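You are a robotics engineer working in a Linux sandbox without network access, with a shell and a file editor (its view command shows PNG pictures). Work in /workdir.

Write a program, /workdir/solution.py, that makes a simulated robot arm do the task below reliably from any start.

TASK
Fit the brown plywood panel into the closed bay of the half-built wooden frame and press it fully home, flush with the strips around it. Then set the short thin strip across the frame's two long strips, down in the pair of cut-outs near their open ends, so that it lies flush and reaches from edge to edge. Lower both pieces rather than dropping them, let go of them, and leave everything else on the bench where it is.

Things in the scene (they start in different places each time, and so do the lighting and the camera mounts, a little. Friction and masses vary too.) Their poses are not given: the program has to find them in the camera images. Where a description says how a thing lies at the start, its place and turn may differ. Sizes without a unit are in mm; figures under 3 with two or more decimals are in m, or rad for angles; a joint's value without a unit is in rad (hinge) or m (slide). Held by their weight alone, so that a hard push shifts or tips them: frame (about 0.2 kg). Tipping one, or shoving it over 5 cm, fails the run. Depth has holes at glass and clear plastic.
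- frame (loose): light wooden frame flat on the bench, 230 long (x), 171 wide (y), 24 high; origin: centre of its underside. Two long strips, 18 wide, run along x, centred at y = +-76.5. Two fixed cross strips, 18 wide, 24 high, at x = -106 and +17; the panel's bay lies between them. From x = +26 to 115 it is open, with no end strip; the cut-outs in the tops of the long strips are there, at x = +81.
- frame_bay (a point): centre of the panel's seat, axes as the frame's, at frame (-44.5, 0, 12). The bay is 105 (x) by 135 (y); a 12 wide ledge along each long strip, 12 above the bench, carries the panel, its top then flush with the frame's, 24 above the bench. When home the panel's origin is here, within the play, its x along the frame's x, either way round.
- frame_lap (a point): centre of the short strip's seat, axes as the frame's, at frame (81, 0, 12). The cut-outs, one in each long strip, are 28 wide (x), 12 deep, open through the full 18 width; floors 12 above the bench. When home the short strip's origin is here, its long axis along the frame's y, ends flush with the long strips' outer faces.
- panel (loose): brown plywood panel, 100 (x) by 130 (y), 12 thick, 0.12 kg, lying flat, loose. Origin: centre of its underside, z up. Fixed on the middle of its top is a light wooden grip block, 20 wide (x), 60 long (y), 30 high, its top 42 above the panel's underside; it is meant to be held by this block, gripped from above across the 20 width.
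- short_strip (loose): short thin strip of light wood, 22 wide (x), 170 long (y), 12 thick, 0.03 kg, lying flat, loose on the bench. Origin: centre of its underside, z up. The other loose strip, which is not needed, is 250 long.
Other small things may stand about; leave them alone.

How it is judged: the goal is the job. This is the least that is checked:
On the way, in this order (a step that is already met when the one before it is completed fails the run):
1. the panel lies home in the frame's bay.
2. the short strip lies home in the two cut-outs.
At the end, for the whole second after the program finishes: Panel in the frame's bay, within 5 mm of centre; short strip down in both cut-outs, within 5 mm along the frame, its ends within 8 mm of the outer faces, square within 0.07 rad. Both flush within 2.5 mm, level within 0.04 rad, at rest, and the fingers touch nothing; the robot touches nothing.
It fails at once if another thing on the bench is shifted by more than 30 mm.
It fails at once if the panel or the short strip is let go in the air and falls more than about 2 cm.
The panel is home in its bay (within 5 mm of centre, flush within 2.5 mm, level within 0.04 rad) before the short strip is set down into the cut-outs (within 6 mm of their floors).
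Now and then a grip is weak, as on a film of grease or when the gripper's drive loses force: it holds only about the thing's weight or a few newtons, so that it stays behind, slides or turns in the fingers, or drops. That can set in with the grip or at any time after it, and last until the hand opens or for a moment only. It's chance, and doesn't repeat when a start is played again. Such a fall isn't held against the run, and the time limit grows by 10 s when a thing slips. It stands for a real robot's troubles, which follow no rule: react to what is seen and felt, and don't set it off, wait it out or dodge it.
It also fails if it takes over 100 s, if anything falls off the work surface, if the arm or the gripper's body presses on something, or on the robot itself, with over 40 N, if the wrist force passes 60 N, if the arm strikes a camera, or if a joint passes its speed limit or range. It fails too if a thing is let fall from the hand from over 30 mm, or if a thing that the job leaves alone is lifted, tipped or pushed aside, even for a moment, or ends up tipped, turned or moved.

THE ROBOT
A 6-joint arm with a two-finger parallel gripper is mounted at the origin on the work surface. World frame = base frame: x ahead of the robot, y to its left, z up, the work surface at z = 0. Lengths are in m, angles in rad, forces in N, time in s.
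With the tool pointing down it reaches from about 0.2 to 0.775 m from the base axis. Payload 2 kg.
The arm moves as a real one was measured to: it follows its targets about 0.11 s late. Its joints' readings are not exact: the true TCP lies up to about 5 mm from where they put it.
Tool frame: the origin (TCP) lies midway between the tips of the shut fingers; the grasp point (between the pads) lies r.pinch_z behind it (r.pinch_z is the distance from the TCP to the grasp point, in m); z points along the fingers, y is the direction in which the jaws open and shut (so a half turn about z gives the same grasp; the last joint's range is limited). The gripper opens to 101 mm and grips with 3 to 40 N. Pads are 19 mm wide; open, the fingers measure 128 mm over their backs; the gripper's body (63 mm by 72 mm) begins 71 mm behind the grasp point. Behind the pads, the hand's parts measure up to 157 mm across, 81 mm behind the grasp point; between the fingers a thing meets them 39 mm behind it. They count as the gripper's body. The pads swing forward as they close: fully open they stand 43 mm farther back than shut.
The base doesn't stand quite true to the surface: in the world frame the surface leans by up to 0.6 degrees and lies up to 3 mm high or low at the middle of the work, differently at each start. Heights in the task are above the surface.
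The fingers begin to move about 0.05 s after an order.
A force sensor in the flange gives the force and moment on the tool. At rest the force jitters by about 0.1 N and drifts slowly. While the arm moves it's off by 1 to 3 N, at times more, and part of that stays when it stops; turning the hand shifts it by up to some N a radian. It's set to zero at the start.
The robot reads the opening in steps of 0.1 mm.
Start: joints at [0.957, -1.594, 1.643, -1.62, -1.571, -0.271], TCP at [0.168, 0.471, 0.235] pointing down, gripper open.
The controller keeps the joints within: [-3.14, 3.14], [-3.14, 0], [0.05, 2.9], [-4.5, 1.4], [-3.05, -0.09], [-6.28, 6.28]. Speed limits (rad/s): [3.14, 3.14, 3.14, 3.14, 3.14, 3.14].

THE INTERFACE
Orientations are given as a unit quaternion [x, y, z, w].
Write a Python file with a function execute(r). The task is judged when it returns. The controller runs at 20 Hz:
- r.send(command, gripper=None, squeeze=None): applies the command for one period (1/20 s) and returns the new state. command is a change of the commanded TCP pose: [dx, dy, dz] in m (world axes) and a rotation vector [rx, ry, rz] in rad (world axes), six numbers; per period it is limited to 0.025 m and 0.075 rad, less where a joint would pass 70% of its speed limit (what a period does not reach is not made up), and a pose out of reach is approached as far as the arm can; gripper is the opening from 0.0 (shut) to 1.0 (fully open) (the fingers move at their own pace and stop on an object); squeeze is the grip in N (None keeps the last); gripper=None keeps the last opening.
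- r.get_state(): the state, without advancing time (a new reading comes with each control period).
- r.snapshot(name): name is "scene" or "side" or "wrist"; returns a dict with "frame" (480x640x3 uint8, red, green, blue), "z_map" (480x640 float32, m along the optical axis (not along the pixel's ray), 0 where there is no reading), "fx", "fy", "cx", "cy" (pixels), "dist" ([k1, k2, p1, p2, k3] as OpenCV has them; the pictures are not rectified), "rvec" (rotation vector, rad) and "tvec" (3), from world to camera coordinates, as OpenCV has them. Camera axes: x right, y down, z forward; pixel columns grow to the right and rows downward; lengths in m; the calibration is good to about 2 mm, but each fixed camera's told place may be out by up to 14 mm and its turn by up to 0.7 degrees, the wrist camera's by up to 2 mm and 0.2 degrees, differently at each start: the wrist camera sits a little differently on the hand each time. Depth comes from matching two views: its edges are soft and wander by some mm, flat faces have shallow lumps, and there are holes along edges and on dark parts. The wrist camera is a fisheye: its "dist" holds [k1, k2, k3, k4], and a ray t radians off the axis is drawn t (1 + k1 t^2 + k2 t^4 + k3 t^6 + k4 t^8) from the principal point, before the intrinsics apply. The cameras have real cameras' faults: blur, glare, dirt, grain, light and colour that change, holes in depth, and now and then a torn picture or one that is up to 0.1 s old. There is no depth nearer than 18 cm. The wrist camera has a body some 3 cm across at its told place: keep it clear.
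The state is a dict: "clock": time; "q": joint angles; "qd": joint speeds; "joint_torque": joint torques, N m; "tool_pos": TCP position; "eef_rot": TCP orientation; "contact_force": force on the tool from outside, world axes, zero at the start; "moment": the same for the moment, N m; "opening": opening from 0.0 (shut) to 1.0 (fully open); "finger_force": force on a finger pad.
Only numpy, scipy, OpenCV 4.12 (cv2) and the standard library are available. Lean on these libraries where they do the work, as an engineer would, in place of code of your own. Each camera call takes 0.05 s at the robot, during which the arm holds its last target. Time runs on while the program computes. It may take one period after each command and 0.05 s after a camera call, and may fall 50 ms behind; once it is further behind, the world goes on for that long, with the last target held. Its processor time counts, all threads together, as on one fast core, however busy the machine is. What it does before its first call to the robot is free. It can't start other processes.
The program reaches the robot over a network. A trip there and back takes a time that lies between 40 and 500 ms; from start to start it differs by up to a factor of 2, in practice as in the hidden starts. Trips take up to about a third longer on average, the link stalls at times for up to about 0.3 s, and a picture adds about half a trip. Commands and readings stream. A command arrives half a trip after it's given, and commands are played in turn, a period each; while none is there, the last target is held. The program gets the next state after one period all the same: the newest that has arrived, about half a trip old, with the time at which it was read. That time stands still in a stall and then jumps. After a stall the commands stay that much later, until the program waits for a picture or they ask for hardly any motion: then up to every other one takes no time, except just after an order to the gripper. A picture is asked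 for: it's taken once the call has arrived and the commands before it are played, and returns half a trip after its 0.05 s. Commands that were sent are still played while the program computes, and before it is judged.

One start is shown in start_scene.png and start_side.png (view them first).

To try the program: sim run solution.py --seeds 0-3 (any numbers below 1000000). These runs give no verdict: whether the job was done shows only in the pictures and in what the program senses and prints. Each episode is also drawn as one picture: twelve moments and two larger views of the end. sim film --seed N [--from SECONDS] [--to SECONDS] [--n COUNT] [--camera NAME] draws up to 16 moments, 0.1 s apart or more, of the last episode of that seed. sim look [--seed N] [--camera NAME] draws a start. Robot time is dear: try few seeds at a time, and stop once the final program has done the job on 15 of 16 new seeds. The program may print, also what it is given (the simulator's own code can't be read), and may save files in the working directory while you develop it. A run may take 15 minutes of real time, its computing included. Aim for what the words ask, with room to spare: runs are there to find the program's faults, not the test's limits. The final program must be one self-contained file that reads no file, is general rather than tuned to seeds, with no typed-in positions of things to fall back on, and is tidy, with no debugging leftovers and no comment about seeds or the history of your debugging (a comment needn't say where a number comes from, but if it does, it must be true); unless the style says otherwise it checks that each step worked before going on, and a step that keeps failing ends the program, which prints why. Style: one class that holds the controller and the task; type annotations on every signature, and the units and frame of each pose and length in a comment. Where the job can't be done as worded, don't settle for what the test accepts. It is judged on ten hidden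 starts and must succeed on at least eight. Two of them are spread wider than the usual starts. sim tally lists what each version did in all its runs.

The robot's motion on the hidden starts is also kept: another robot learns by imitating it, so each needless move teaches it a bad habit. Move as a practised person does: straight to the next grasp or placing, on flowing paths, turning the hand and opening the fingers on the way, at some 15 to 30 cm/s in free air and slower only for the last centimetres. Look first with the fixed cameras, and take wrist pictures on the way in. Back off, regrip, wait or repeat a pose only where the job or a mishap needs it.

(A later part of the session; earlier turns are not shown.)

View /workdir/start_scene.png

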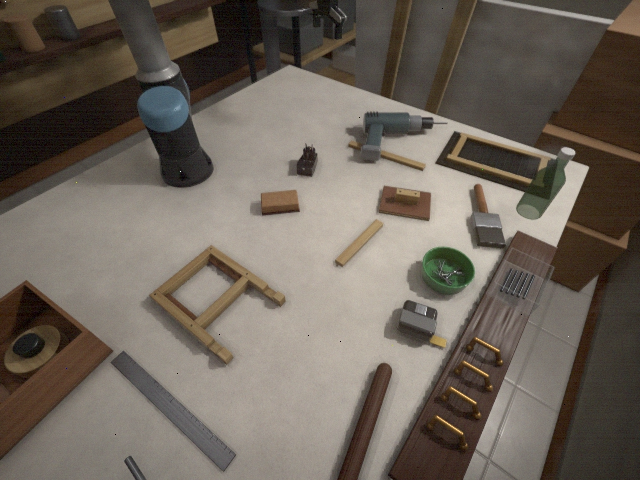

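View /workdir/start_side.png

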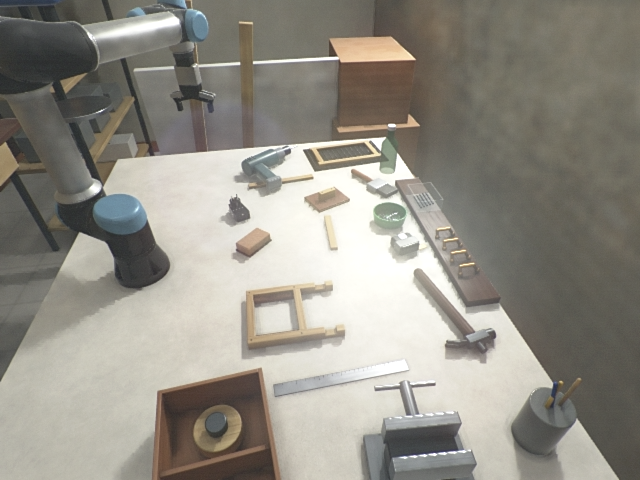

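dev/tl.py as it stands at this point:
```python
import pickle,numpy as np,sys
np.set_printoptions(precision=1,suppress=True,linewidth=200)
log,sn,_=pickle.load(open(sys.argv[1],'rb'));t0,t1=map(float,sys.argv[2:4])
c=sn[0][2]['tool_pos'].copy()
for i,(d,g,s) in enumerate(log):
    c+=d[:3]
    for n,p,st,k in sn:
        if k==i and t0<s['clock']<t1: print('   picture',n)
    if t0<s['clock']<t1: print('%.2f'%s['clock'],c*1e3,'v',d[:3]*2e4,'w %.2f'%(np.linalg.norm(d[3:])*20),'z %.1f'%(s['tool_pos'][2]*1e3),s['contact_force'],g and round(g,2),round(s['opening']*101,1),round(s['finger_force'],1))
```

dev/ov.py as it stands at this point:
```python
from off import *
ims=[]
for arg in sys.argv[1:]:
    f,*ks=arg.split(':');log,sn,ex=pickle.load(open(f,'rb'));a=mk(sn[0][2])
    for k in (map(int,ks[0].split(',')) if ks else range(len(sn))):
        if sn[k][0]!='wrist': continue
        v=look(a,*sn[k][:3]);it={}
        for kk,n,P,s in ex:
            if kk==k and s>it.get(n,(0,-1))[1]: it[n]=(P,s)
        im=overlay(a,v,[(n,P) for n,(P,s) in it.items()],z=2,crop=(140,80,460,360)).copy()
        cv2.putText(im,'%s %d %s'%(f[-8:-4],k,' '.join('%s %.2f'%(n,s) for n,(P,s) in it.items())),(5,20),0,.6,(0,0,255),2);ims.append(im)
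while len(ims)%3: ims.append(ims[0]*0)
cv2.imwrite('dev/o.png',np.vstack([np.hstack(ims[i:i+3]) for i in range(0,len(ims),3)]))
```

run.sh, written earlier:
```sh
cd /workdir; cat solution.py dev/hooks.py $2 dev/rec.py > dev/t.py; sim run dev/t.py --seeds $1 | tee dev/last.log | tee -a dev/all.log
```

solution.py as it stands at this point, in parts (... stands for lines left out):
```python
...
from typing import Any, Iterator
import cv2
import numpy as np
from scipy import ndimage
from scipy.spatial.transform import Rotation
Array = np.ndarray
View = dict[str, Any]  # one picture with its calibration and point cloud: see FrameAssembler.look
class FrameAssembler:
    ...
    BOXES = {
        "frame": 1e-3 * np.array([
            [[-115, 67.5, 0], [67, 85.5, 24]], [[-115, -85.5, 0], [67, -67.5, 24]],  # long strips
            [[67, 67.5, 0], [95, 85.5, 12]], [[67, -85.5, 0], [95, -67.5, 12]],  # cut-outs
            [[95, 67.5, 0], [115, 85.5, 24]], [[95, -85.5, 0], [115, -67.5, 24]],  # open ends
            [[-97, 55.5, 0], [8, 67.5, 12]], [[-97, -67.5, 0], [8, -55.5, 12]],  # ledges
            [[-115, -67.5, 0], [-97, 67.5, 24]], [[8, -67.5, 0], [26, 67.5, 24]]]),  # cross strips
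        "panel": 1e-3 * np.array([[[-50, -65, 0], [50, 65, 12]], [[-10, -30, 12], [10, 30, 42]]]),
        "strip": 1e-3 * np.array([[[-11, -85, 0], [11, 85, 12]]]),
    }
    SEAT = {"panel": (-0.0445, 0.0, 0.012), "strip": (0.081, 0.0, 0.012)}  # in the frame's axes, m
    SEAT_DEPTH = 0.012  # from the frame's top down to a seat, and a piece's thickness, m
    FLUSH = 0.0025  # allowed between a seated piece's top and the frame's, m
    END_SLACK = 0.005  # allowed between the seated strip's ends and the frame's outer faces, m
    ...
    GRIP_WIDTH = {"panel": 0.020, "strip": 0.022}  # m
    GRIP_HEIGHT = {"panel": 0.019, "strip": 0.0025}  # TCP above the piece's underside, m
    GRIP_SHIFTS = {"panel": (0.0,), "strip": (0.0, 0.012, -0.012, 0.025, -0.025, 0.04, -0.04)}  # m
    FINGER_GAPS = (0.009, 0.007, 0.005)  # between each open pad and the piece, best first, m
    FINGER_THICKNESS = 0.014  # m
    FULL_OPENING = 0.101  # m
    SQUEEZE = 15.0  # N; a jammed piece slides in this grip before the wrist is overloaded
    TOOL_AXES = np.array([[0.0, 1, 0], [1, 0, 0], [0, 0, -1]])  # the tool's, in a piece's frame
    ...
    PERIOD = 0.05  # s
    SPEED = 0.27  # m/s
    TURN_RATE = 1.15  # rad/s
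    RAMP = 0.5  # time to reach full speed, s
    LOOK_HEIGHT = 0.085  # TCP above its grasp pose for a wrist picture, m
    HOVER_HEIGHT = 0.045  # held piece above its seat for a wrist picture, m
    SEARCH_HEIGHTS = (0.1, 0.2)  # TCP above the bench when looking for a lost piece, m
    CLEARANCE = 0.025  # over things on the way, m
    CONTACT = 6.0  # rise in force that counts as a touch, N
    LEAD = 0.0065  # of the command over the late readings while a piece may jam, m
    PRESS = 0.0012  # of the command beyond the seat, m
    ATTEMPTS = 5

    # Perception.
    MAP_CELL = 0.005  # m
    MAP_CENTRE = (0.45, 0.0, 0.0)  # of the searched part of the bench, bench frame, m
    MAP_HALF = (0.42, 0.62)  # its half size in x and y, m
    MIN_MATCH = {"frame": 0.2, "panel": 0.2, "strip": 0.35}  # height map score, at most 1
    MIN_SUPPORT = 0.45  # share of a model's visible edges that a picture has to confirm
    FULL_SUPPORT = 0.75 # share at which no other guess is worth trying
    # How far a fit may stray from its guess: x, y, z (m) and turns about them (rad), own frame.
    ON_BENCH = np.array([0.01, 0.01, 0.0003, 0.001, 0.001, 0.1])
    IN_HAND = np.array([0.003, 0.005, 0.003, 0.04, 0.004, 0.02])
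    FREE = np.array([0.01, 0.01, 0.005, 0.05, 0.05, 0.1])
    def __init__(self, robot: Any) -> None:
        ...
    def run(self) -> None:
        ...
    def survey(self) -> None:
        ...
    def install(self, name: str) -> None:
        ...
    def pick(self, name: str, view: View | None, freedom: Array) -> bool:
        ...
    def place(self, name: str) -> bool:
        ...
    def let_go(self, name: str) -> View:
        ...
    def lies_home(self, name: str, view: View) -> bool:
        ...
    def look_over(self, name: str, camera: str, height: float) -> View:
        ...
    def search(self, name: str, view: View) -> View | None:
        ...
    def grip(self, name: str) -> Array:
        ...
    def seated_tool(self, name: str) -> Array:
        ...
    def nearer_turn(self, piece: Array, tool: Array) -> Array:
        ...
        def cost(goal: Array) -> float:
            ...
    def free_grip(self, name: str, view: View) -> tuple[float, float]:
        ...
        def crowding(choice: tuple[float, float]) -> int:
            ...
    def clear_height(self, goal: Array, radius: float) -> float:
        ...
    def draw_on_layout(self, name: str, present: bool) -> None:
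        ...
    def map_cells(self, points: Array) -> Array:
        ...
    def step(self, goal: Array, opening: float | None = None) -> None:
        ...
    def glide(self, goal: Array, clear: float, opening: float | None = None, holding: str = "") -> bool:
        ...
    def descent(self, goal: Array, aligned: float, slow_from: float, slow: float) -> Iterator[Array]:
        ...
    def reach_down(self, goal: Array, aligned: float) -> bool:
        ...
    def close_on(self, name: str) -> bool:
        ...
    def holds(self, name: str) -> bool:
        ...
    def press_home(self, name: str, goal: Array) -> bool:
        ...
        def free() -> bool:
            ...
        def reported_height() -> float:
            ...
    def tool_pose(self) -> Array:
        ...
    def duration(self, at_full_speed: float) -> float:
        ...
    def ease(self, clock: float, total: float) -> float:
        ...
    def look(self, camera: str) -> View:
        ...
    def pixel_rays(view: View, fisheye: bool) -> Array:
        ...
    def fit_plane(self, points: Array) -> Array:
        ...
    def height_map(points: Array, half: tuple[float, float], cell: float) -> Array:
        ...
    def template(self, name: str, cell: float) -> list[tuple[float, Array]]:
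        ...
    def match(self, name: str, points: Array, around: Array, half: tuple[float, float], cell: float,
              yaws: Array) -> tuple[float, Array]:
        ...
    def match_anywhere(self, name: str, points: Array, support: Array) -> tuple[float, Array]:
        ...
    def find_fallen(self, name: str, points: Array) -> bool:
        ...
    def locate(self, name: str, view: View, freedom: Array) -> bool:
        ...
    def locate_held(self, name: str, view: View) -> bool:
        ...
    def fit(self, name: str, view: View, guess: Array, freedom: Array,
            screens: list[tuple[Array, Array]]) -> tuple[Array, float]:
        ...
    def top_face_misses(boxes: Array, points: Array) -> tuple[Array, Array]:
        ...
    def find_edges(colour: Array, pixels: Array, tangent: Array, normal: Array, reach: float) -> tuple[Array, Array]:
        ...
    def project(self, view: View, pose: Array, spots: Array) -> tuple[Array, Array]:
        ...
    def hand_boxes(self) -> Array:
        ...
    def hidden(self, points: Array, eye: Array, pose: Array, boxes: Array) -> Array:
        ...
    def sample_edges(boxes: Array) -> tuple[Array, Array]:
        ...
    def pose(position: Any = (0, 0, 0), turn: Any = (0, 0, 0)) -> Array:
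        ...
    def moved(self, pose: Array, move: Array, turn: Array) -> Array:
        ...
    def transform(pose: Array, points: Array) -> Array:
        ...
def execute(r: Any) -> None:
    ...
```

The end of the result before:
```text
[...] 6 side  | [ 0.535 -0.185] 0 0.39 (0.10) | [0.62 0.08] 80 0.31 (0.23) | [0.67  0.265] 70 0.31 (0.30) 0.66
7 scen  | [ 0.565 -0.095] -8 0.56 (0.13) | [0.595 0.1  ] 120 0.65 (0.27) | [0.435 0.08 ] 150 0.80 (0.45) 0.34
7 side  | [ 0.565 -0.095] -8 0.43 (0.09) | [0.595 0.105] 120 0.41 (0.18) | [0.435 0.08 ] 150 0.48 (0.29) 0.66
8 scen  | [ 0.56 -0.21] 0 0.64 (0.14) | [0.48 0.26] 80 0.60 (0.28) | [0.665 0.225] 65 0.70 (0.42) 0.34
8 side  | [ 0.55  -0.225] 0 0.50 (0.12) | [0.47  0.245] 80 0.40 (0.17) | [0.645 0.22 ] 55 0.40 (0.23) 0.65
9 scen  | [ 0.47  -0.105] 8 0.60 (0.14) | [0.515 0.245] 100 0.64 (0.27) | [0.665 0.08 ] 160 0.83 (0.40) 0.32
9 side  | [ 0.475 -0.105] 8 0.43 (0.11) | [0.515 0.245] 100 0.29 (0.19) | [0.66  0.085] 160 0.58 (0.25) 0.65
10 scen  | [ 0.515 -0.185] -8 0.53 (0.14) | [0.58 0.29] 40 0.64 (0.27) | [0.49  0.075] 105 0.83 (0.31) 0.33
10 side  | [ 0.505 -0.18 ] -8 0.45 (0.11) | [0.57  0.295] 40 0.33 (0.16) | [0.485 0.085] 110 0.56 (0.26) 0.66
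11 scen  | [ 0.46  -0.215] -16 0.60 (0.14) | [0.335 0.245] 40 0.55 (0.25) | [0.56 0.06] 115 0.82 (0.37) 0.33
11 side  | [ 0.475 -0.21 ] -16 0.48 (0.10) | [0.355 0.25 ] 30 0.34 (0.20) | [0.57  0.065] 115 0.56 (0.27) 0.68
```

```bash
cd /workdir; sed -i 's/{"frame": 0.2, "panel": 0.2, "strip": 0.35}/{"frame": 0.3, "panel": 0.35, "strip": 0.4}/' solution.py; bash dev/run.sh 0-3
```

```text
seed 0: ran (21.6 s, 0.97 s of it while the program computed)
  peaks (forces smoothed over 0.04 s; joint_speed as a share of its limit): {'wrist_N': 19.7, 'joint_speed': 0.46}
  printed:
    0.32 survey    m0.56 m0.65 m0.80
    3.55 locate panel True [547.6 175.6  -0. ] [  0.     0.01 114.9 ] m0.73 0.94
    3.55 free_grip panel  (0.0, 0.038)
    5.01 close_on panel True 19.6 mm 13.9 N held [ 0.  0. 19.] [-180.    0.  -90.]
    7.28 locate_held panel True [ 1.9  1.2 18.9] [-179.86   -0.02  -90.2 ] 0.73 0.73 0.79
    7.28 locate frame True [574.3 -79.    0. ] [ -0.01  -0.01 -14.7 ] m0.36 0.88
    9.18 press_home panel True from 7.28 h 0.1 F 10.6
    10.05 locate frame True [574.6 -79.    0.1] [ -0.01   0.   -14.58] m0.34 0.81
    10.05 lies_home panel True ERR [0. 0. 0.] [-0.  0. -0.] n 6100 med -0.0 p80 1.0
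    The panel is home.
    12.28 locate strip True [413.6  67.3  -0.1] [-0.    0.    5.97] m0.70 1.0
    12.28 free_grip strip  (0.012, 0.039999999999999994)
    13.75 close_on strip True 21.3 mm 13.2 N held [-12.    0.    2.5] [180.   0.  90.]
    16.40 locate_held strip True [-10.4   1.3   2.2] [179.58  -0.03  89.41] 0.96
    16.40 locate frame True [574.1 -80.8   0.1] [ -0.02  -0.   -14.55] m0.32 0.83
    18.33 press_home strip True from 16.40 h 0.0 F 7.2
    19.98 locate frame True [573.6 -80.8   0.1] [ -0.03   0.   -14.65] m0.35 0.97
    19.98 locate strip True [ 652.2 -100.    12. ] [ -0.04   0.95 -14.97] m0.49 1.0
    19.98 lies_home strip True ERR [-0.1  1.3 -0.1] [-0.01  0.95 -0.32] n 1508 med -0.1 p80 0.9
    The strip is home.
    LOG /workdir/logs/r20954766925.pkl
seed 1: ran (32.19 s, 1.33 s of it while the program computed)
  peaks (forces smoothed over 0.04 s; joint_speed as a share of its limit): {'wrist_N': 19.04, 'joint_speed': 0.43}
  printed:
    0.33 survey    m0.57 m0.68 m0.74
    4.22 locate panel True [706.1  85.2  -0.1] [-0.   -0.01 20.53] m0.74 0.79
    4.22 free_grip panel  (0.0, 0.038)
    5.68 close_on panel True 19.5 mm 14.4 N held [-0.  0. 19.] [180.   0.  90.]
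    8.47 locate_held panel True [ 1.1  0.3 19.1] [179.92  -0.03  89.65] 0.81
    8.47 locate frame True [ 529.  -187.3   -0.1] [ 0.    0.01 15.22] m0.40 0.92
    10.48 press_home panel True from 8.47 h -0.1 F 14.7
    11.39 locate frame True [ 529.7 -187.1   -0.1] [-0.01  0.01 15.17] m0.34 0.88
    11.39 lies_home panel True ERR [-0.  0.  0.] [-0.  0.  0.] n 5111 med 0.1 p80 1.0
    The panel is home.
    14.49 locate strip True [497.7 200.9  -0.1] [  0.    -0.   125.97] m0.62 0.86
    14.49 free_grip strip  (-0.012, 0.039999999999999994)
    16.02 close_on strip True 21.3 mm 13.8 N held [-12.    0.    2.5] [-180.    0.  -90.]
    The strip slipped from the fingers: looking for it again.
    18.30 lies_home strip False ERR [-10.7 382.9  -6. ] [  0.04  -0.03 110.8 ] n 283 med -23.5 p80 24.1
    18.30 find_fallen strip True  m0.54 m0.53
    18.30 locate strip True [496.  202.2  -0.2] [  0.06  -0.18 125.33] m0.76 0.88
    18.30 search strip  [496.  202.2  -0.2] [  0.06  -0.18 125.33]
    18.30 free_grip strip  (0.0, 0.039999999999999994)
    19.98 close_on strip True 21.3 mm 14.0 N held [0.  0.  2.5] [180.   0. -90.]
    The strip slipped from the fingers: looking for it again.
    22.35 lies_home strip False ERR [-12.1 384.6  -1.8] [  0.1   -0.21 110.16] n 286 med -23.5 p80 24.2
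    22.35 find_fallen strip True  m0.45 m0.49
    22.35 locate strip True [495.1 204.6  -0.1] [ -0.02   0.16 124.24] m0.65 0.79
    22.35 search strip  [495.1 204.6  -0.1] [ -0.02   0.16 124.24]
    22.35 free_grip strip  (0.0, 0.039999999999999994)
    24.04 close_on strip True 21.3 mm 13.9 N held [0.  0.  2.5] [-180.    0.  -90.]
    26.80 locate_held strip True [-0.  -1.3  2.9] [-179.62   -0.01  -89.69] 0.91
    26.80 locate frame True [ 529.3 -189.3   -0.1] [-0.   -0.02 15.21] m0.33 0.86
    28.95 press_home strip True from 26.80 h -0.4 F 8.2
    30.57 locate frame True [ 529.6 -189.    -0. ] [-0.   -0.03 15.28] m0.35 0.94
    30.57 locate strip True [ 607.4 -166.9   11.8] [-0.03  0.64 15.77] m0.49 1.0
    30.57 lies_home strip True ERR [-0.1  0.8 -0.2] [-0.03  0.67  0.5 ] n 1562 med -0.2 p80 0.9
    The strip is home.
    LOG /workdir/logs/r20973056006.pkl
seed 2: ran (26.89 s, 1.07 s of it while the program computed)
  peaks (forces smoothed over 0.04 s; joint_speed as a share of its limit): {'wrist_N': 20.85, 'joint_speed': 0.33}
  printed:
    0.27 survey    m0.52 m0.70 m0.67
    3.62 locate panel True [605.9 106.6  -0.1] [-0.    0.   43.87] m0.72 0.81
    3.62 free_grip panel  (0.0, 0.038)
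    5.08 close_on panel True 19.6 mm 13.7 N held [ 0.  0. 19.] [180.   0.  90.]
    The panel slipped from the fingers: looking for it again.
    7.33 lies_home panel False ERR [126.3 294.   10.9] [ 0.03  0.04 59.84] n 1395 med -23.6 p80 24.3
    7.33 find_fallen panel True  m0.60 m0.64
    7.33 locate panel True [606.6 107.1  -0.1] [-0.03 -0.04 44.12] m0.72 0.91
    7.33 search panel  [606.6 107.1  -0.1] [-0.03 -0.04 44.12]
    7.33 free_grip panel  (0.0, 0.038)
    8.78 close_on panel True 19.6 mm 14.3 N held [ 0.  0. 19.] [180.   0.  90.]
    11.28 locate_held panel True [ 0.5  1.2 19.3] [179.95  -0.02  89.42] 0.85
    11.28 locate frame True [ 446.  -155.1   -0.2] [  0.     0.01 -12.26] m0.36 0.85
    13.22 press_home panel True from 11.28 h -0.3 F 13.6
    14.01 locate frame True [ 446.7 -154.5   -0.3] [ -0.     0.01 -12.39] m0.34 0.84
    14.01 lies_home panel True ERR [0. 0. 0.] [0. 0. 0.] n 6254 med 0.2 p80 0.9
    The panel is home.
    17.05 locate strip True [363.4 237.6  -0.2] [ 0.01  0.   41.1 ] m0.59 1.0
    17.05 free_grip strip  (0.0, 0.039999999999999994)
    18.48 close_on strip True 21.3 mm 13.2 N held [-0.   0.   2.5] [180.   0.  90.]
    21.71 locate_held strip True [-0.5  1.1  2.3] [179.92  -0.01  89.63] 0.94
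    21.71 locate frame True [ 446.6 -156.5   -0.2] [ -0.    -0.01 -12.43] m0.32 0.97
    23.57 press_home strip True from 21.71 h 0.3 F 11.2
    25.28 locate frame True [ 446.7 -155.6   -0.2] [  0.01  -0.03 -12.36] m0.36 0.93
    25.28 locate strip True [ 526.7 -172.6   11.9] [  0.1    0.14 -12.68] m0.50 1.0
    25.28 lies_home strip True ERR [0.8 0.5 0. ] [ 0.1   0.18 -0.32] n 1559 med -0.0 p80 0.9
    The strip is home.
    LOG /workdir/logs/r20961109475.pkl
seed 3: ran (21.82 s, 0.92 s of it while the program computed)
  peaks (forces smoothed over 0.04 s; joint_speed as a share of its limit): {'wrist_N': 19.05, 'joint_speed': 0.51}
  printed:
    0.21 survey    m0.57 m0.72 m0.69
    3.57 locate panel True [598.9  63.3  -0.1] [  0.01   0.   101.93] m0.71 0.98
    3.57 free_grip panel  (0.0, 0.038)
    4.92 close_on panel True 19.5 mm 14.8 N held [-0.  0. 19.] [-180.    0.  -90.]
    7.50 locate_held panel True [ 1.3  0.2 22.3] [-179.62    0.06  -89.76] 0.85
    7.50 locate frame True [ 445.9 -225.1   -0. ] [-0.   -0.    3.28] m0.41 0.86
    9.22 press_home panel True from 7.50 h -0.2 F 19.1
    9.88 locate frame True [ 447.1 -225.6   -0. ] [0.   0.   3.39] m0.35 0.8
    9.88 lies_home panel True ERR [0. 0. 0.] [-0.  0.  0.] n 7281 med 0.0 p80 0.9
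    The panel is home.
    12.87 locate strip True [374.3 205.3  -0.1] [ -0.    -0.   149.08] m0.62 1.0
    12.87 free_grip strip  (0.0, 0.039999999999999994)
    14.19 close_on strip True 21.3 mm 12.7 N held [0.  0.  2.5] [180.   0. -90.]
    17.17 locate_held strip True [-1.1  0.7  2.5] [-179.99    0.03  -90.11] 0.97
    17.17 locate frame True [ 447.3 -227.4   -0.1] [-0.01 -0.    3.56] m0.31 0.86
    18.77 press_home strip True from 17.17 h -0.0 F 10.5
    20.24 locate frame True [ 446.9 -227.3   -0.1] [-0.01 -0.01  3.49] m0.33 0.91
    20.24 locate strip True [ 527.9 -221.5   11.8] [-0.03  0.7   3.46] m0.49 0.97
    20.24 lies_home strip True ERR [ 0.2  0.8 -0.1] [-0.02  0.72 -0.02] n 1544 med -0.1 p80 0.9
    The strip is home.
    LOG /workdir/logs/r20952195827.pkl
seed 0 drawn, picture: /workdir/pics/film_20_0.png
seed 1 drawn, picture: /workdir/pics/film_20_1.png
seed 2 drawn, picture: /workdir/pics/film_20_2.png
seed 3 drawn, picture: /workdir/pics/film_20_3.png
4 run
```

View /workdir/pics/film_20_1.png

```bash
cd /workdir; python3 dev/tl.py logs/r20973056006.pkl 15.5 22; echo; python3 dev/tl.py logs/r20961109475.pkl 4.9 7.4;  python3 dev/ov.py logs/r20973056006.pkl:4,5,6,7,8 logs/r20954766925.pkl:4,5,6 logs/r20952195827.pkl:2
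```

View /workdir/dev/o.png

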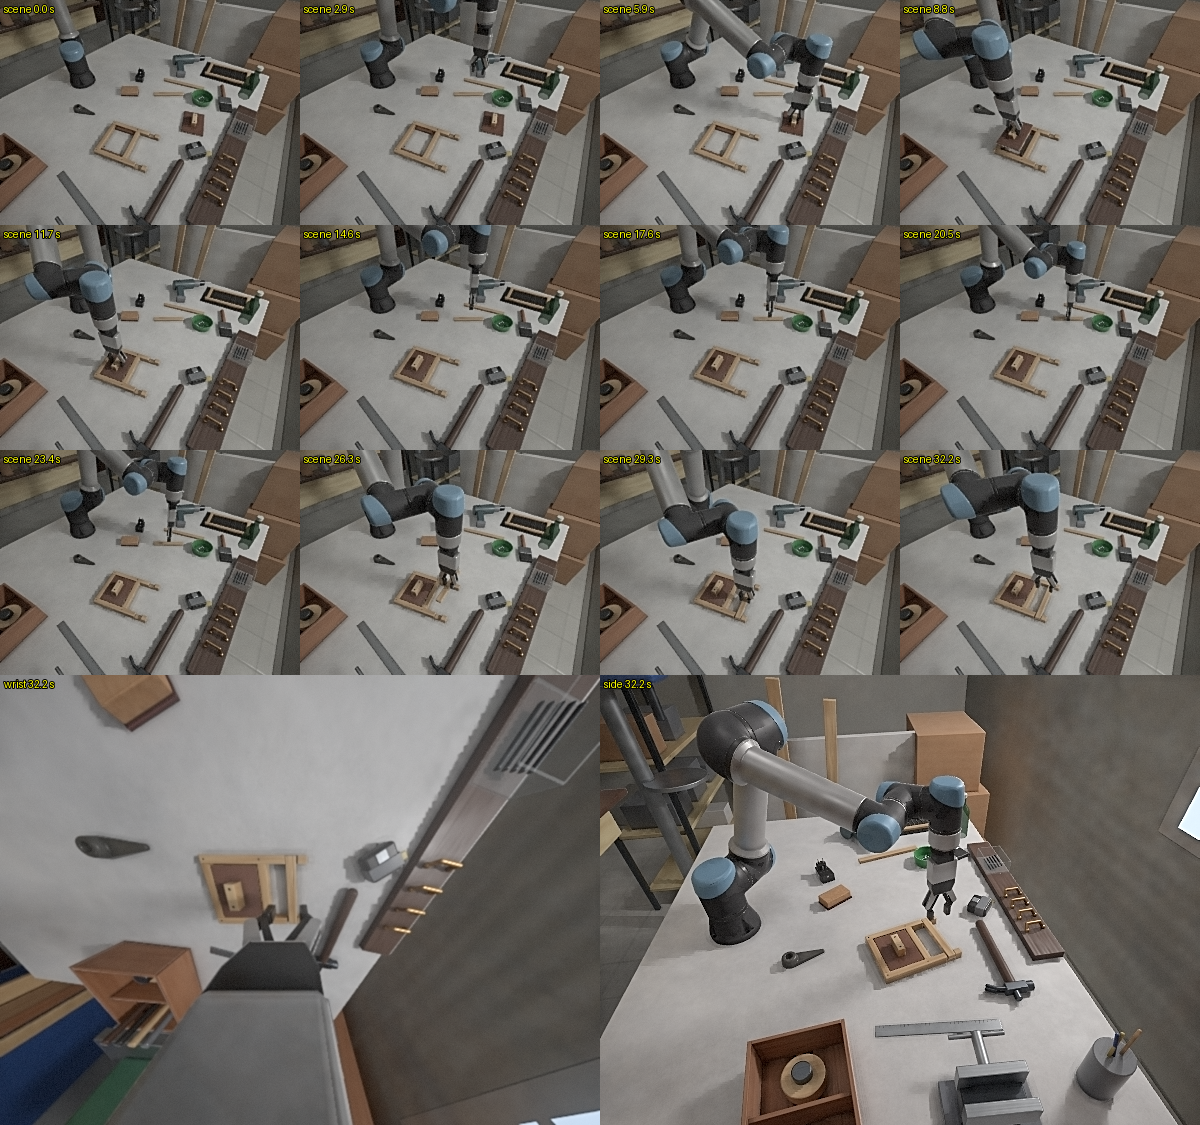

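```text
15.53 [507.4 207.9   0.1] v [0. 0. 0.] w 0.00 z 11.2 [-3.3 -0.  -0.6] None 40.0 0.0
15.62 [507.4 207.9   0.1] v [0. 0. 0.] w 0.00 z 6.2 [-3.9 -1.2 -0.5] None 40.0 0.0
15.66 [507.4 207.9   0.1] v [0. 0. 0.] w 0.00 z 4.6 [-3.5 -0.4 -0.4] None 40.0 0.0
15.71 [507.4 207.9   0.1] v [0. 0. 0.] w 0.00 z 2.9 [-3.7 -0.7 -0.1] None 40.0 0.0
15.74 [507.4 207.9   0.1] v [0. 0. 0.] w 0.00 z 1.9 [-3.6  0.2 -0.4] None 40.0 0.0
15.80 [507.4 207.9   0.1] v [0. 0. 0.] w 0.00 z 0.7 [-3.3 -0.5 -0.7] None 40.0 0.0
15.85 [507.4 207.9   0.1] v [0. 0. 0.] w 0.00 z 0.3 [-3.5 -0.4 -0.1] None 35.0 0.0
15.89 [507.4 207.9   0.1] v [0. 0. 0.] w 0.00 z 0.1 [-3.8 -0.5 -0.6] None 29.7 0.0
15.95 [507.4 207.9   0.1] v [0. 0. 0.] w 0.00 z 0.1 [-3.6 -1.1  0.1] None 22.2 0.3
16.02 [507.4 207.9   0.1] v [0. 0. 0.] w 0.00 z 0.3 [-4.2 -1.   3. ] None 21.3 13.8
16.06 [507.4 207.9   0.3] v [0.  0.  3.5] w 0.00 z 0.3 [-4.3 -1.1  2.7] None 21.3 13.8
16.11 [507.4 207.9   1.4] v [ 0.   0.  23.4] w 0.00 z 0.3 [-4.5 -1.3  2.9] None 21.3 13.8
16.16 [507.4 207.9   4.3] v [ 0.   0.  58.3] w 0.00 z 0.3 [-4.  -0.8  0.9] None 21.3 13.4
16.21 [507.4 207.9   9.3] v [ 0.   0.  99.7] w 0.00 z 0.2 [-4.3 -0.9 -0.1] None 21.8 4.4
16.24 [507.4 207.9  16.2] v [  0.    0.  137.5] w 0.00 z 0.1 [-4.2 -0.6  0.9] None 21.9 2.5
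16.31 [507.4 207.9  24.3] v [  0.   -0.1 162.6] w 0.00 z 0.1 [-4.1 -0.7  0.7] None 21.9 1.8
16.36 [507.5 207.7  32.8] v [  1.3  -5.  168.7] w 0.02 z 0.1 [-4.  -0.7  0.6] None 21.9 1.8
16.40 [507.8 206.6  40.5] v [  5.8 -21.5 154.5] w 0.07 z 0.1 [-3.8 -0.8  0.4] None 21.9 1.8
16.44 [508.4 204.2  46.7] v [ 13.1 -48.7 123.4] w 0.16 z 0.1 [-4.  -0.6  0.2] None 21.9 1.8
16.51 [509.5 200.   50.8] v [ 22.6 -83.8  83.1] w 0.28 z 0.8 [-4.2 -1.2 -0.7] None 21.9 1.7
16.57 [511.2 193.8  53. ] v [  33.2 -123.6   43.4] w 0.41 z 3.1 [-3.9 -0.9 -1.5] None 21.9 1.5
16.61 [513.4 185.6  53.7] v [  44.1 -164.    13.9] w 0.55 z 6.0 [-2.9 -0.8 -1.4] None 21.9 1.6
16.66 [516.1 175.5  53.8] v [  54.1 -201.1    1.8] w 0.67 z 11.3 [-3.6 -1.3 -0.7] None 16.6 0.0
16.68 [518.6 166.4  53.8] v [  49.2 -183.     1. ] w 0.61 z 13.4 [-3.7 -1.3 -0.4] None 13.2 0.0
16.73 [520.6 159.   53.9] v [  39.6 -147.     0.8] w 0.49 z 20.6 [-3.2  0.4 -1. ] None 3.0 0.0
16.80 [521.9 154.   53.9] v [  27.3 -101.4    0.5] w 0.34 z 32.4 [-3.6 -0.   0.5] None 0.0 0.0
16.86 [522.6 151.4  53.9] v [ 13.8 -51.4   0.3] w 0.17 z 40.7 [-2.3  0.5 -0.7] None -0.0 0.0
16.87 [522.6 151.4  53.9] v [0. 0. 0.] w 0.00 z 41.8 [-2.4  0.2 -0.8] None -0.0 0.0
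16.92 [522.6 151.5  54. ] v [-1.   2.1  1.9] w 0.01 z 47.1 [-2.4 -0.1  1.2] 0.4 -0.0 0.0
17.00 [522.2 152.2  54.6] v [-6.9 14.6 12.9] w 0.06 z 52.1 [-3.1  0.9  0.9] None -0.0 0.0
17.05 [521.3 154.1  56.3] v [-17.6  37.   32.9] w 0.14 z 53.2 [-2.4  0.3  0.1] None -0.0 0.0
17.11 [519.8 157.4  59.2] v [-31.2  65.4  58.1] w 0.25 z 53.7 [-2.3 -0.3  0.1] None -0.0 0.0
17.16 [517.5 162.1  63.4] v [-45.   94.4  83.9] w 0.36 z 53.8 [-1.3 -0.1  0.4] None -0.0 0.0
17.21 [514.7 168.   68.7] v [-56.5 118.5 105.3] w 0.45 z 53.8 [-2.4 -0.3 -1. ] None -0.0 0.0
17.25 [511.5 174.7  74.6] v [-63.5 133.3 118.5] w 0.51 z 53.9 [-1.9 -1.8 -0.5] None -0.0 0.0
17.30 [508.3 181.5  80.6] v [-64.8 136.  120.9] w 0.52 z 53.9 [-1.6 -1.7 -0.4] None 5.1 0.0
17.36 [505.3 187.8  86.2] v [-60.1 126.1 112.1] w 0.48 z 54.1 [-1.1 -1.  -1.2] None 12.5 0.0
17.41 [502.8 193.   90.9] v [-50.3 105.5  93.8] w 0.40 z 54.7 [-1.9 -1.4 -1. ] None 18.8 0.0
17.43 [500.9 196.9  94.4] v [-37.1  78.   69.3] w 0.30 z 55.3 [-1.8 -1.3 -0.8] None 22.0 0.0
17.48 [499.7 199.4  96.6] v [-23.2  48.7  43.2] w 0.19 z 56.9 [-1.  -1.5 -0.6] None 27.3 0.0
17.53 [499.2 200.5  97.6] v [-11.   23.1  20.5] w 0.09 z 60.4 [-0.9 -0.3 -0.9] None 34.7 0.0
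17.62 [499.1 200.8  97.8] v [-2.8  6.   5.3] w 0.02 z 68.1 [-3.  -0.5 -1.4] None 39.9 0.0
17.65 [499.1 200.8  97.8] v [-0.1  0.2  0.1] w 0.00 z 71.7 [-3.  -2.5 -0.7] None 40.0 0.0
17.70 [499.1 200.8  97.8] v [0. 0. 0.] w 0.00 z 77.5 [-1.9  1.3 -1.1] None 40.0 0.0
17.75 [499.1 200.8  97.8] v [0. 0. 0.] w 0.00 z 83.1 [-3.1  0.3  0.7] None 40.0 0.0
   picture wrist
18.51 [499.  200.8  95.8] v [ -0.8   0.1 -40. ] w 0.00 z 97.8 [-2.9 -1.7  0. ] 0.4 40.0 0.0
18.58 [498.9 200.9  91.9] v [ -1.7   0.2 -80. ] w 0.00 z 97.9 [-2.8 -1.6  0.2] None 40.0 0.0
18.62 [498.8 200.9  85.9] v [  -2.9    0.7 -120. ] w 0.00 z 97.8 [-2.9 -1.7 -0.1] None 40.0 0.0
18.69 [498.5 201.   77.9] v [  -5.     2.  -159.9] w 0.02 z 97.8 [-2.6 -1.5 -0.2] None 40.0 0.0
18.73 [498.1 201.2  67.9] v [  -8.2    4.6 -199.9] w 0.04 z 97.9 [-2.7 -1.8 -0. ] None 40.0 0.0
18.78 [497.6 201.5  57.9] v [  -9.6    6.2 -199.8] w 0.06 z 97.8 [-3.  -1.6 -0. ] None 40.0 0.0
18.83 [497.2 201.8  47.9] v [  -9.5    6.  -199.8] w 0.06 z 97.8 [-3.3 -1.4  0.4] None 40.0 0.0
18.89 [496.8 202.   37.9] v [  -7.8    4.2 -199.9] w 0.04 z 97.0 [-3.4 -1.7  1.3] None 40.0 0.0
18.94 [496.5 202.1  29.1] v [  -5.     1.8 -174.7] w 0.01 z 94.8 [-2.8 -2.   0.9] None 40.0 0.0
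18.97 [496.4 202.2  21.8] v [  -3.3    0.5 -146.9] w 0.00 z 93.0 [-2.9 -1.   0.8] None 40.0 0.0
19.02 [496.2 202.2  15.8] v [  -2.5    0.2 -120.1] w 0.00 z 88.0 [-3.6 -1.   1.1] None 40.0 0.0
19.10 [496.1 202.2  11.1] v [ -1.9   0.2 -94. ] w 0.00 z 75.4 [-3.1  0.   0.4] None 40.0 0.0
19.15 [496.1 202.2   7.6] v [ -1.4   0.1 -69. ] w 0.00 z 66.1 [-3.6 -2.1 -1. ] None 40.0 0.0
19.18 [496.  202.2   5.3] v [ -0.9   0.1 -46. ] w 0.00 z 59.5 [-4.4 -1.   0.1] None 40.0 0.0
19.25 [496.  202.2   3.8] v [ -0.6   0.  -30. ] w 0.00 z 46.4 [-1.6 -0.7  0.4] None 40.0 0.0
19.29 [496.  202.2   2.3] v [ -0.6   0.  -30. ] w 0.00 z 38.5 [-2.2 -0.5 -1.5] None 40.0 0.0
19.34 [495.9 202.2   0.8] v [ -0.6   0.  -30. ] w 0.00 z 30.1 [-3.1 -0.4 -1.6] None 40.0 0.0
19.39 [495.9 202.2   0.2] v [ -0.3   0.  -13.3] w 0.00 z 23.6 [-2.2 -2.6 -0.5] None 40.0 0.0
19.42 [495.9 202.2   0.2] v [0. 0. 0.] w 0.00 z 20.7 [-3.3 -0.7  0. ] 0.0 40.0 0.0
19.47 [495.9 202.2   0.2] v [0. 0. 0.] w 0.00 z 15.5 [-3.4 -1.5 -0.2] None 40.0 0.0
19.54 [495.9 202.2   0.2] v [0. 0. 0.] w 0.00 z 9.4 [-3.5 -1.6 -0.7] None 40.0 0.0
19.59 [495.9 202.2   0.2] v [0. 0. 0.] w 0.00 z 6.6 [-3.5 -1.2 -0.2] None 40.0 0.0
19.64 [495.9 202.2   0.2] v [0. 0. 0.] w 0.00 z 4.7 [-4.1 -1.   0.6] None 40.0 0.0
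19.69 [495.9 202.2   0.2] v [0. 0. 0.] w 0.00 z 2.9 [-4.4 -1.4  0.8] None 40.0 0.0
19.73 [495.9 202.2   0.2] v [0. 0. 0.] w 0.00 z 2.0 [-3.7 -0.7 -0.4] None 40.0 0.0
19.77 [495.9 202.2   0.2] v [0. 0. 0.] w 0.00 z 1.0 [-3.1 -1.4 -0.8] None 39.6 0.0
19.80 [495.9 202.2   0.2] v [0. 0. 0.] w 0.00 z 0.6 [-2.8 -1.6 -0.3] None 36.0 0.0
19.85 [495.9 202.2   0.2] v [0. 0. 0.] w 0.00 z 0.3 [-3.2 -1.5 -0.3] None 29.7 0.0
19.90 [495.9 202.2   0.2] v [0. 0. 0.] w 0.00 z 0.2 [-3.1 -1.6 -0.5] None 23.3 0.0
19.98 [495.9 202.2   0.2] v [0. 0. 0.] w 0.00 z 0.3 [-3.8 -1.5  2.4] None 21.3 14.0
20.03 [495.9 202.2   0.4] v [0.  0.  3.5] w 0.00 z 0.3 [-3.8 -1.7  2.4] None 21.3 14.0
20.08 [495.9 202.2   1.5] v [ 0.   0.  23.4] w 0.00 z 0.3 [-3.8 -1.7  2.4] None 21.3 14.0
20.13 [495.9 202.2   4.4] v [ 0.   0.  58.4] w 0.00 z 0.3 [-3.3 -1.5 -0.1] None 21.5 10.0
20.19 [495.9 202.2   9.4] v [ 0.   0.  99.8] w 0.00 z 0.2 [-3.4 -1.4 -0.1] None 22.0 1.5
20.24 [495.9 202.2  16.3] v [  0.    0.  137.6] w 0.00 z 0.2 [-3.4 -1.6 -0.1] None 22.0 1.2
20.29 [495.9 202.2  24.4] v [  0.   -0.1 162.4] w 0.00 z 0.2 [-3.3 -1.3 -0.1] None 22.0 1.1
20.33 [496.  201.9  32.8] v [  1.5  -5.1 168.2] w 0.02 z 0.2 [-3.3 -1.4 -0.2] None 22.0 1.1
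20.39 [496.3 200.9  40.5] v [  6.6 -21.6 153.7] w 0.07 z 0.2 [-3.  -1.5 -0. ] None 22.0 1.0
20.43 [497.1 198.4  46.6] v [ 14.8 -48.6 122.4] w 0.16 z 0.4 [-2.9 -1.3 -1.1] None 22.0 1.0
20.48 [498.3 194.2  50.7] v [ 25.4 -83.6  81.9] w 0.28 z 1.2 [-2.7 -1.7 -1.2] None 22.0 1.0
20.54 [500.2 188.1  52.9] v [  37.4 -123.    42.3] w 0.41 z 4.2 [-2.1 -0.9  0.1] None 22.0 1.0
20.56 [502.7 179.9  53.5] v [  49.6 -163.    13.3] w 0.54 z 5.4 [-2.9 -1.4 -1.2] None 22.0 1.0
20.61 [505.7 170.   53.6] v [  60.8 -199.7    1.7] w 0.66 z 10.4 [-3.6 -2.3 -1.6] None 19.5 0.0
20.68 [509.2 158.5  53.7] v [  69.9 -229.4    1.2] w 0.76 z 20.7 [-4.6 -1.4  0.3] None 4.2 0.0
20.73 [512.2 148.6  53.7] v [  60.4 -198.5    1. ] w 0.66 z 27.2 [-3.2 -1.3 -0.2] None 0.2 0.0
20.77 [514.6 140.9  53.8] v [  46.8 -153.7    0.8] w 0.51 z 33.7 [-3.4 -0.7 -0.3] None 0.0 0.0
20.82 [516.2 135.7  53.8] v [  31.4 -103.3    0.5] w 0.34 z 41.8 [-3.8 -0.4  0.7] None -0.0 0.0
20.88 [516.9 133.1  53.8] v [ 15.7 -51.7   0.3] w 0.17 z 47.1 [-4.5 -1.8 -0.2] None -0.0 0.0
20.94 [516.9 133.1  53.8] v [0. 0. 0.] w 0.00 z 51.3 [-3.3  0.6  0.1] None -0.0 0.0
20.98 [516.9 133.3  53.9] v [-0.7  2.3  1.5] w 0.01 z 52.6 [-2.5 -0.1 -0.1] 0.4 -0.0 0.0
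21.03 [516.7 134.   54.4] v [-4.5 15.6  9.9] w 0.05 z 53.3 [-3.1  0.4 -0.6] None -0.0 0.0
21.09 [516.1 136.   55.6] v [-11.5  40.1  25.6] w 0.13 z 53.6 [-2.1 -1.5 -0.1] None -0.0 0.0
21.13 [515.1 139.6  57.9] v [-20.6  72.   45.9] w 0.24 z 53.7 [-2.4  0.2 -1.2] None -0.0 0.0
21.18 [513.6 144.9  61.3] v [-30.4 106.3  67.8] w 0.35 z 53.7 [-1.4 -1.4 -1.5] None -0.0 0.0
21.23 [511.6 151.8  65.7] v [-39.3 137.6  87.8] w 0.46 z 53.7 [-2.7 -1.6 -1. ] None -0.0 0.0
21.27 [509.3 159.9  70.9] v [-46.  161.1 102.8] w 0.53 z 53.8 [-1.6 -0.2 -0.8] None -0.0 0.0
21.32 [506.8 168.5  76.4] v [-49.5 173.1 110.5] w 0.57 z 53.7 [-2.1 -1.2  0.5] None 0.5 0.0
21.39 [504.4 177.1  81.9] v [-49.1 171.7 109.6] w 0.57 z 53.9 [-2.2 -0.8  0.2] None 9.3 0.0
21.44 [502.1 185.   86.9] v [-44.9 157.2 100.3] w 0.52 z 54.4 [-1.9 -1.4 -0.2] None 15.6 0.0
21.49 [500.2 191.6  91.1] v [-37.6 131.7  84. ] w 0.44 z 55.6 [-2.1 -0.9 -0.8] None 22.0 0.0
21.54 [498.8 196.5  94.2] v [-28.4  99.3  63.4] w 0.33 z 57.6 [-1.5 -1.1 -0.8] None 28.4 0.0
21.57 [497.9 199.8  96.3] v [-18.6  65.1  41.5] w 0.22 z 59.5 [-2.7 -2.1 -0.3] None 32.6 0.0
21.62 [497.4 201.5  97.4] v [-9.8 34.3 21.9] w 0.11 z 62.4 [-3.1 -2.5 -1. ] None 37.9 0.0
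21.68 [497.2 202.1  97.8] v [-3.4 11.9  7.6] w 0.04 z 68.5 [-0.8 -1.3  0.5] None 39.9 0.0
21.74 [497.2 202.2  97.8] v [-0.3  1.2  0.7] w 0.00 z 74.5 [-2.5 -2.   0.5] None 40.0 0.0
21.77 [497.2 202.2  97.8] v [0. 0. 0.] w 0.00 z 78.1 [-1.  -0.9 -0. ] None 40.0 0.0
21.82 [497.2 202.2  97.8] v [0. 0. 0.] w 0.00 z 83.2 [-2.8 -0.7  2.2] None 40.0 0.0

4.95 [606.  106.5  17.3] v [0. 0. 0.] w 0.00 z 17.5 [ 0.   1.9 -0. ] None 32.9 0.0
5.00 [606.  106.5  17.3] v [0. 0. 0.] w 0.00 z 17.4 [ 0.2  2.  -0.1] None 26.6 0.0
5.05 [606.  106.5  17.3] v [0. 0. 0.] w 0.00 z 17.3 [-0.9  0.6 -0.1] None 20.3 0.0
5.08 [606.  106.5  17.3] v [0. 0. 0.] w 0.00 z 17.5 [-0.5  2.4 -0.2] None 19.6 13.7
5.15 [606.  106.5  17.5] v [0.  0.  3.5] w 0.00 z 17.4 [0.1 1.8 1.3] None 19.6 14.0
5.19 [606.  106.5  18.7] v [ 0.   0.  23.3] w 0.00 z 17.4 [0.3 1.9 1.3] None 19.6 14.0
5.25 [606.  106.5  21.6] v [ 0.   0.  58.1] w 0.00 z 17.4 [0.1 2.  1.4] None 19.6 14.0
5.27 [606.  106.5  26.5] v [ 0.   0.  99.5] w 0.00 z 17.4 [0.3 1.8 1.3] None 19.6 14.0
5.35 [606.  106.5  33.4] v [  0.    0.  137.5] w 0.00 z 17.4 [0.2 2.1 0.7] None 19.8 4.4
5.40 [606.  106.5  41.6] v [ -0.   -0.  162.9] w 0.00 z 17.4 [0.4 2.  0.3] None 19.8 4.2
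5.45 [605.9 106.3  50.1] v [ -3.1  -3.7 169.7] w 0.02 z 17.4 [ 0.4  1.9 -0.5] None 19.8 4.1
5.47 [605.2 105.5  57.9] v [-13.7 -16.7 156.2] w 0.07 z 17.5 [ 0.2  1.9 -0.5] None 19.8 4.1
5.55 [603.6 103.5  64.2] v [-31.3 -38.3 125.8] w 0.16 z 19.1 [-0.4  1.9 -0.9] None 19.8 3.9
5.60 [600.9 100.2  68.4] v [-54.2 -66.3  85.7] w 0.28 z 21.9 [ 0.   2.8 -1.4] None 19.8 3.5
5.65 [596.9  95.3  70.7] v [-80.2 -98.1  45.7] w 0.41 z 26.5 [-0.2  2.5 -2. ] None 19.8 3.7
5.70 [591.6  88.8  71.5] v [-106.7 -130.5   15.5] w 0.55 z 32.8 [ 0.6  1.7 -0.7] None 19.8 3.7
5.75 [585.   80.8  71.6] v [-131.2 -160.4    2.3] w 0.68 z 40.3 [ 0.1  1.6 -1. ] None 17.6 0.0
5.77 [577.5  71.5  71.7] v [-151.1 -184.8    1.5] w 0.78 z 43.0 [0.4 0.9 0.8] None 14.2 0.0
5.82 [570.9  63.5  71.8] v [-131.  -160.2    1.3] w 0.68 z 51.0 [ 0.3  2.  -0.7] None 4.0 0.0
5.89 [565.8  57.3  71.8] v [-101.6 -124.2    1. ] w 0.52 z 61.2 [1.  1.8 0.6] None 0.0 0.0
5.94 [562.4  53.1  71.8] v [-68.3 -83.5   0.7] w 0.35 z 66.0 [0.4 2.3 0.3] None -0.0 0.0
6.00 [560.7  51.1  71.9] v [-34.2 -41.8   0.3] w 0.18 z 69.5 [0.6 2.6 0.2] None -0.0 0.0
6.04 [560.7  51.1  71.9] v [0. 0. 0.] w 0.00 z 70.7 [-0.4  4.2  0.8] None -0.0 0.0
6.08 [560.8  51.2  71.9] v [1.8 2.1 1. ] w 0.01 z 71.3 [-0.4  2.9  0.3] 0.38 -0.0 0.0
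6.15 [561.4  51.9  72.3] v [11.9 14.4  7. ] w 0.06 z 71.6 [-0.2  3.2 -0.4] None -0.0 0.0
6.20 [562.9  53.7  73.1] v [30.5 36.8 17.8] w 0.16 z 71.8 [ 0.9  1.7 -0.5] None -0.0 0.0
6.24 [565.6  57.   74.7] v [54.2 65.4 31.7] w 0.28 z 71.8 [-0.5  0.2 -0.7] None -0.0 0.0
6.30 [569.6  61.8  77. ] v [79.1 95.4 46.3] w 0.41 z 71.9 [ 0.9 -0.2 -0.3] None -0.0 0.0
6.35 [574.6  67.8  80. ] v [100.7 121.6  59. ] w 0.52 z 71.9 [-0.5  1.9 -0.2] None -0.0 0.0
6.37 [580.4  74.8  83.4] v [115.4 139.3  67.6] w 0.59 z 72.0 [-0.4  1.9 -0.5] None 0.5 0.0
6.41 [586.4  82.1  86.9] v [120.6 145.6  70.6] w 0.62 z 72.0 [-0.3  1.4 -0.4] None 5.1 0.0
6.50 [592.2  89.1  90.3] v [115.5 139.4  67.6] w 0.59 z 72.5 [-1.   0.4 -0.6] None 16.7 0.0
6.53 [597.2  95.1  93.2] v [100.8 121.7  59. ] w 0.52 z 72.8 [-0.2  0.1 -1. ] None 19.8 0.0
6.58 [601.2  99.9  95.6] v [79.2 95.6 46.4] w 0.41 z 74.2 [ 0.1  0.5 -1. ] None 27.3 0.0
6.65 [603.9 103.2  97.1] v [54.3 65.6 31.8] w 0.28 z 77.0 [-0.9  0.  -1.8] None 35.8 0.0
6.70 [605.4 105.   98. ] v [30.6 36.9 17.9] w 0.16 z 79.8 [ 0.5  1.6 -1.7] None 37.9 0.0
6.73 [606.  105.8  98.4] v [12.  14.5  7. ] w 0.06 z 81.9 [ 1.6  1.4 -1.3] None 38.0 0.0
6.78 [606.1 105.9  98.4] v [1.8 2.1 1. ] w 0.01 z 85.2 [ 0.8  1.5 -1.1] None 38.0 0.0
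6.85 [606.1 105.9  98.4] v [0. 0. 0.] w 0.00 z 89.6 [1.1 2.3 0.6] None 38.0 0.0
6.90 [606.1 105.9  98.4] v [0. 0. 0.] w 0.00 z 92.5 [-0.6  1.7  0.1] None 38.0 0.0
```

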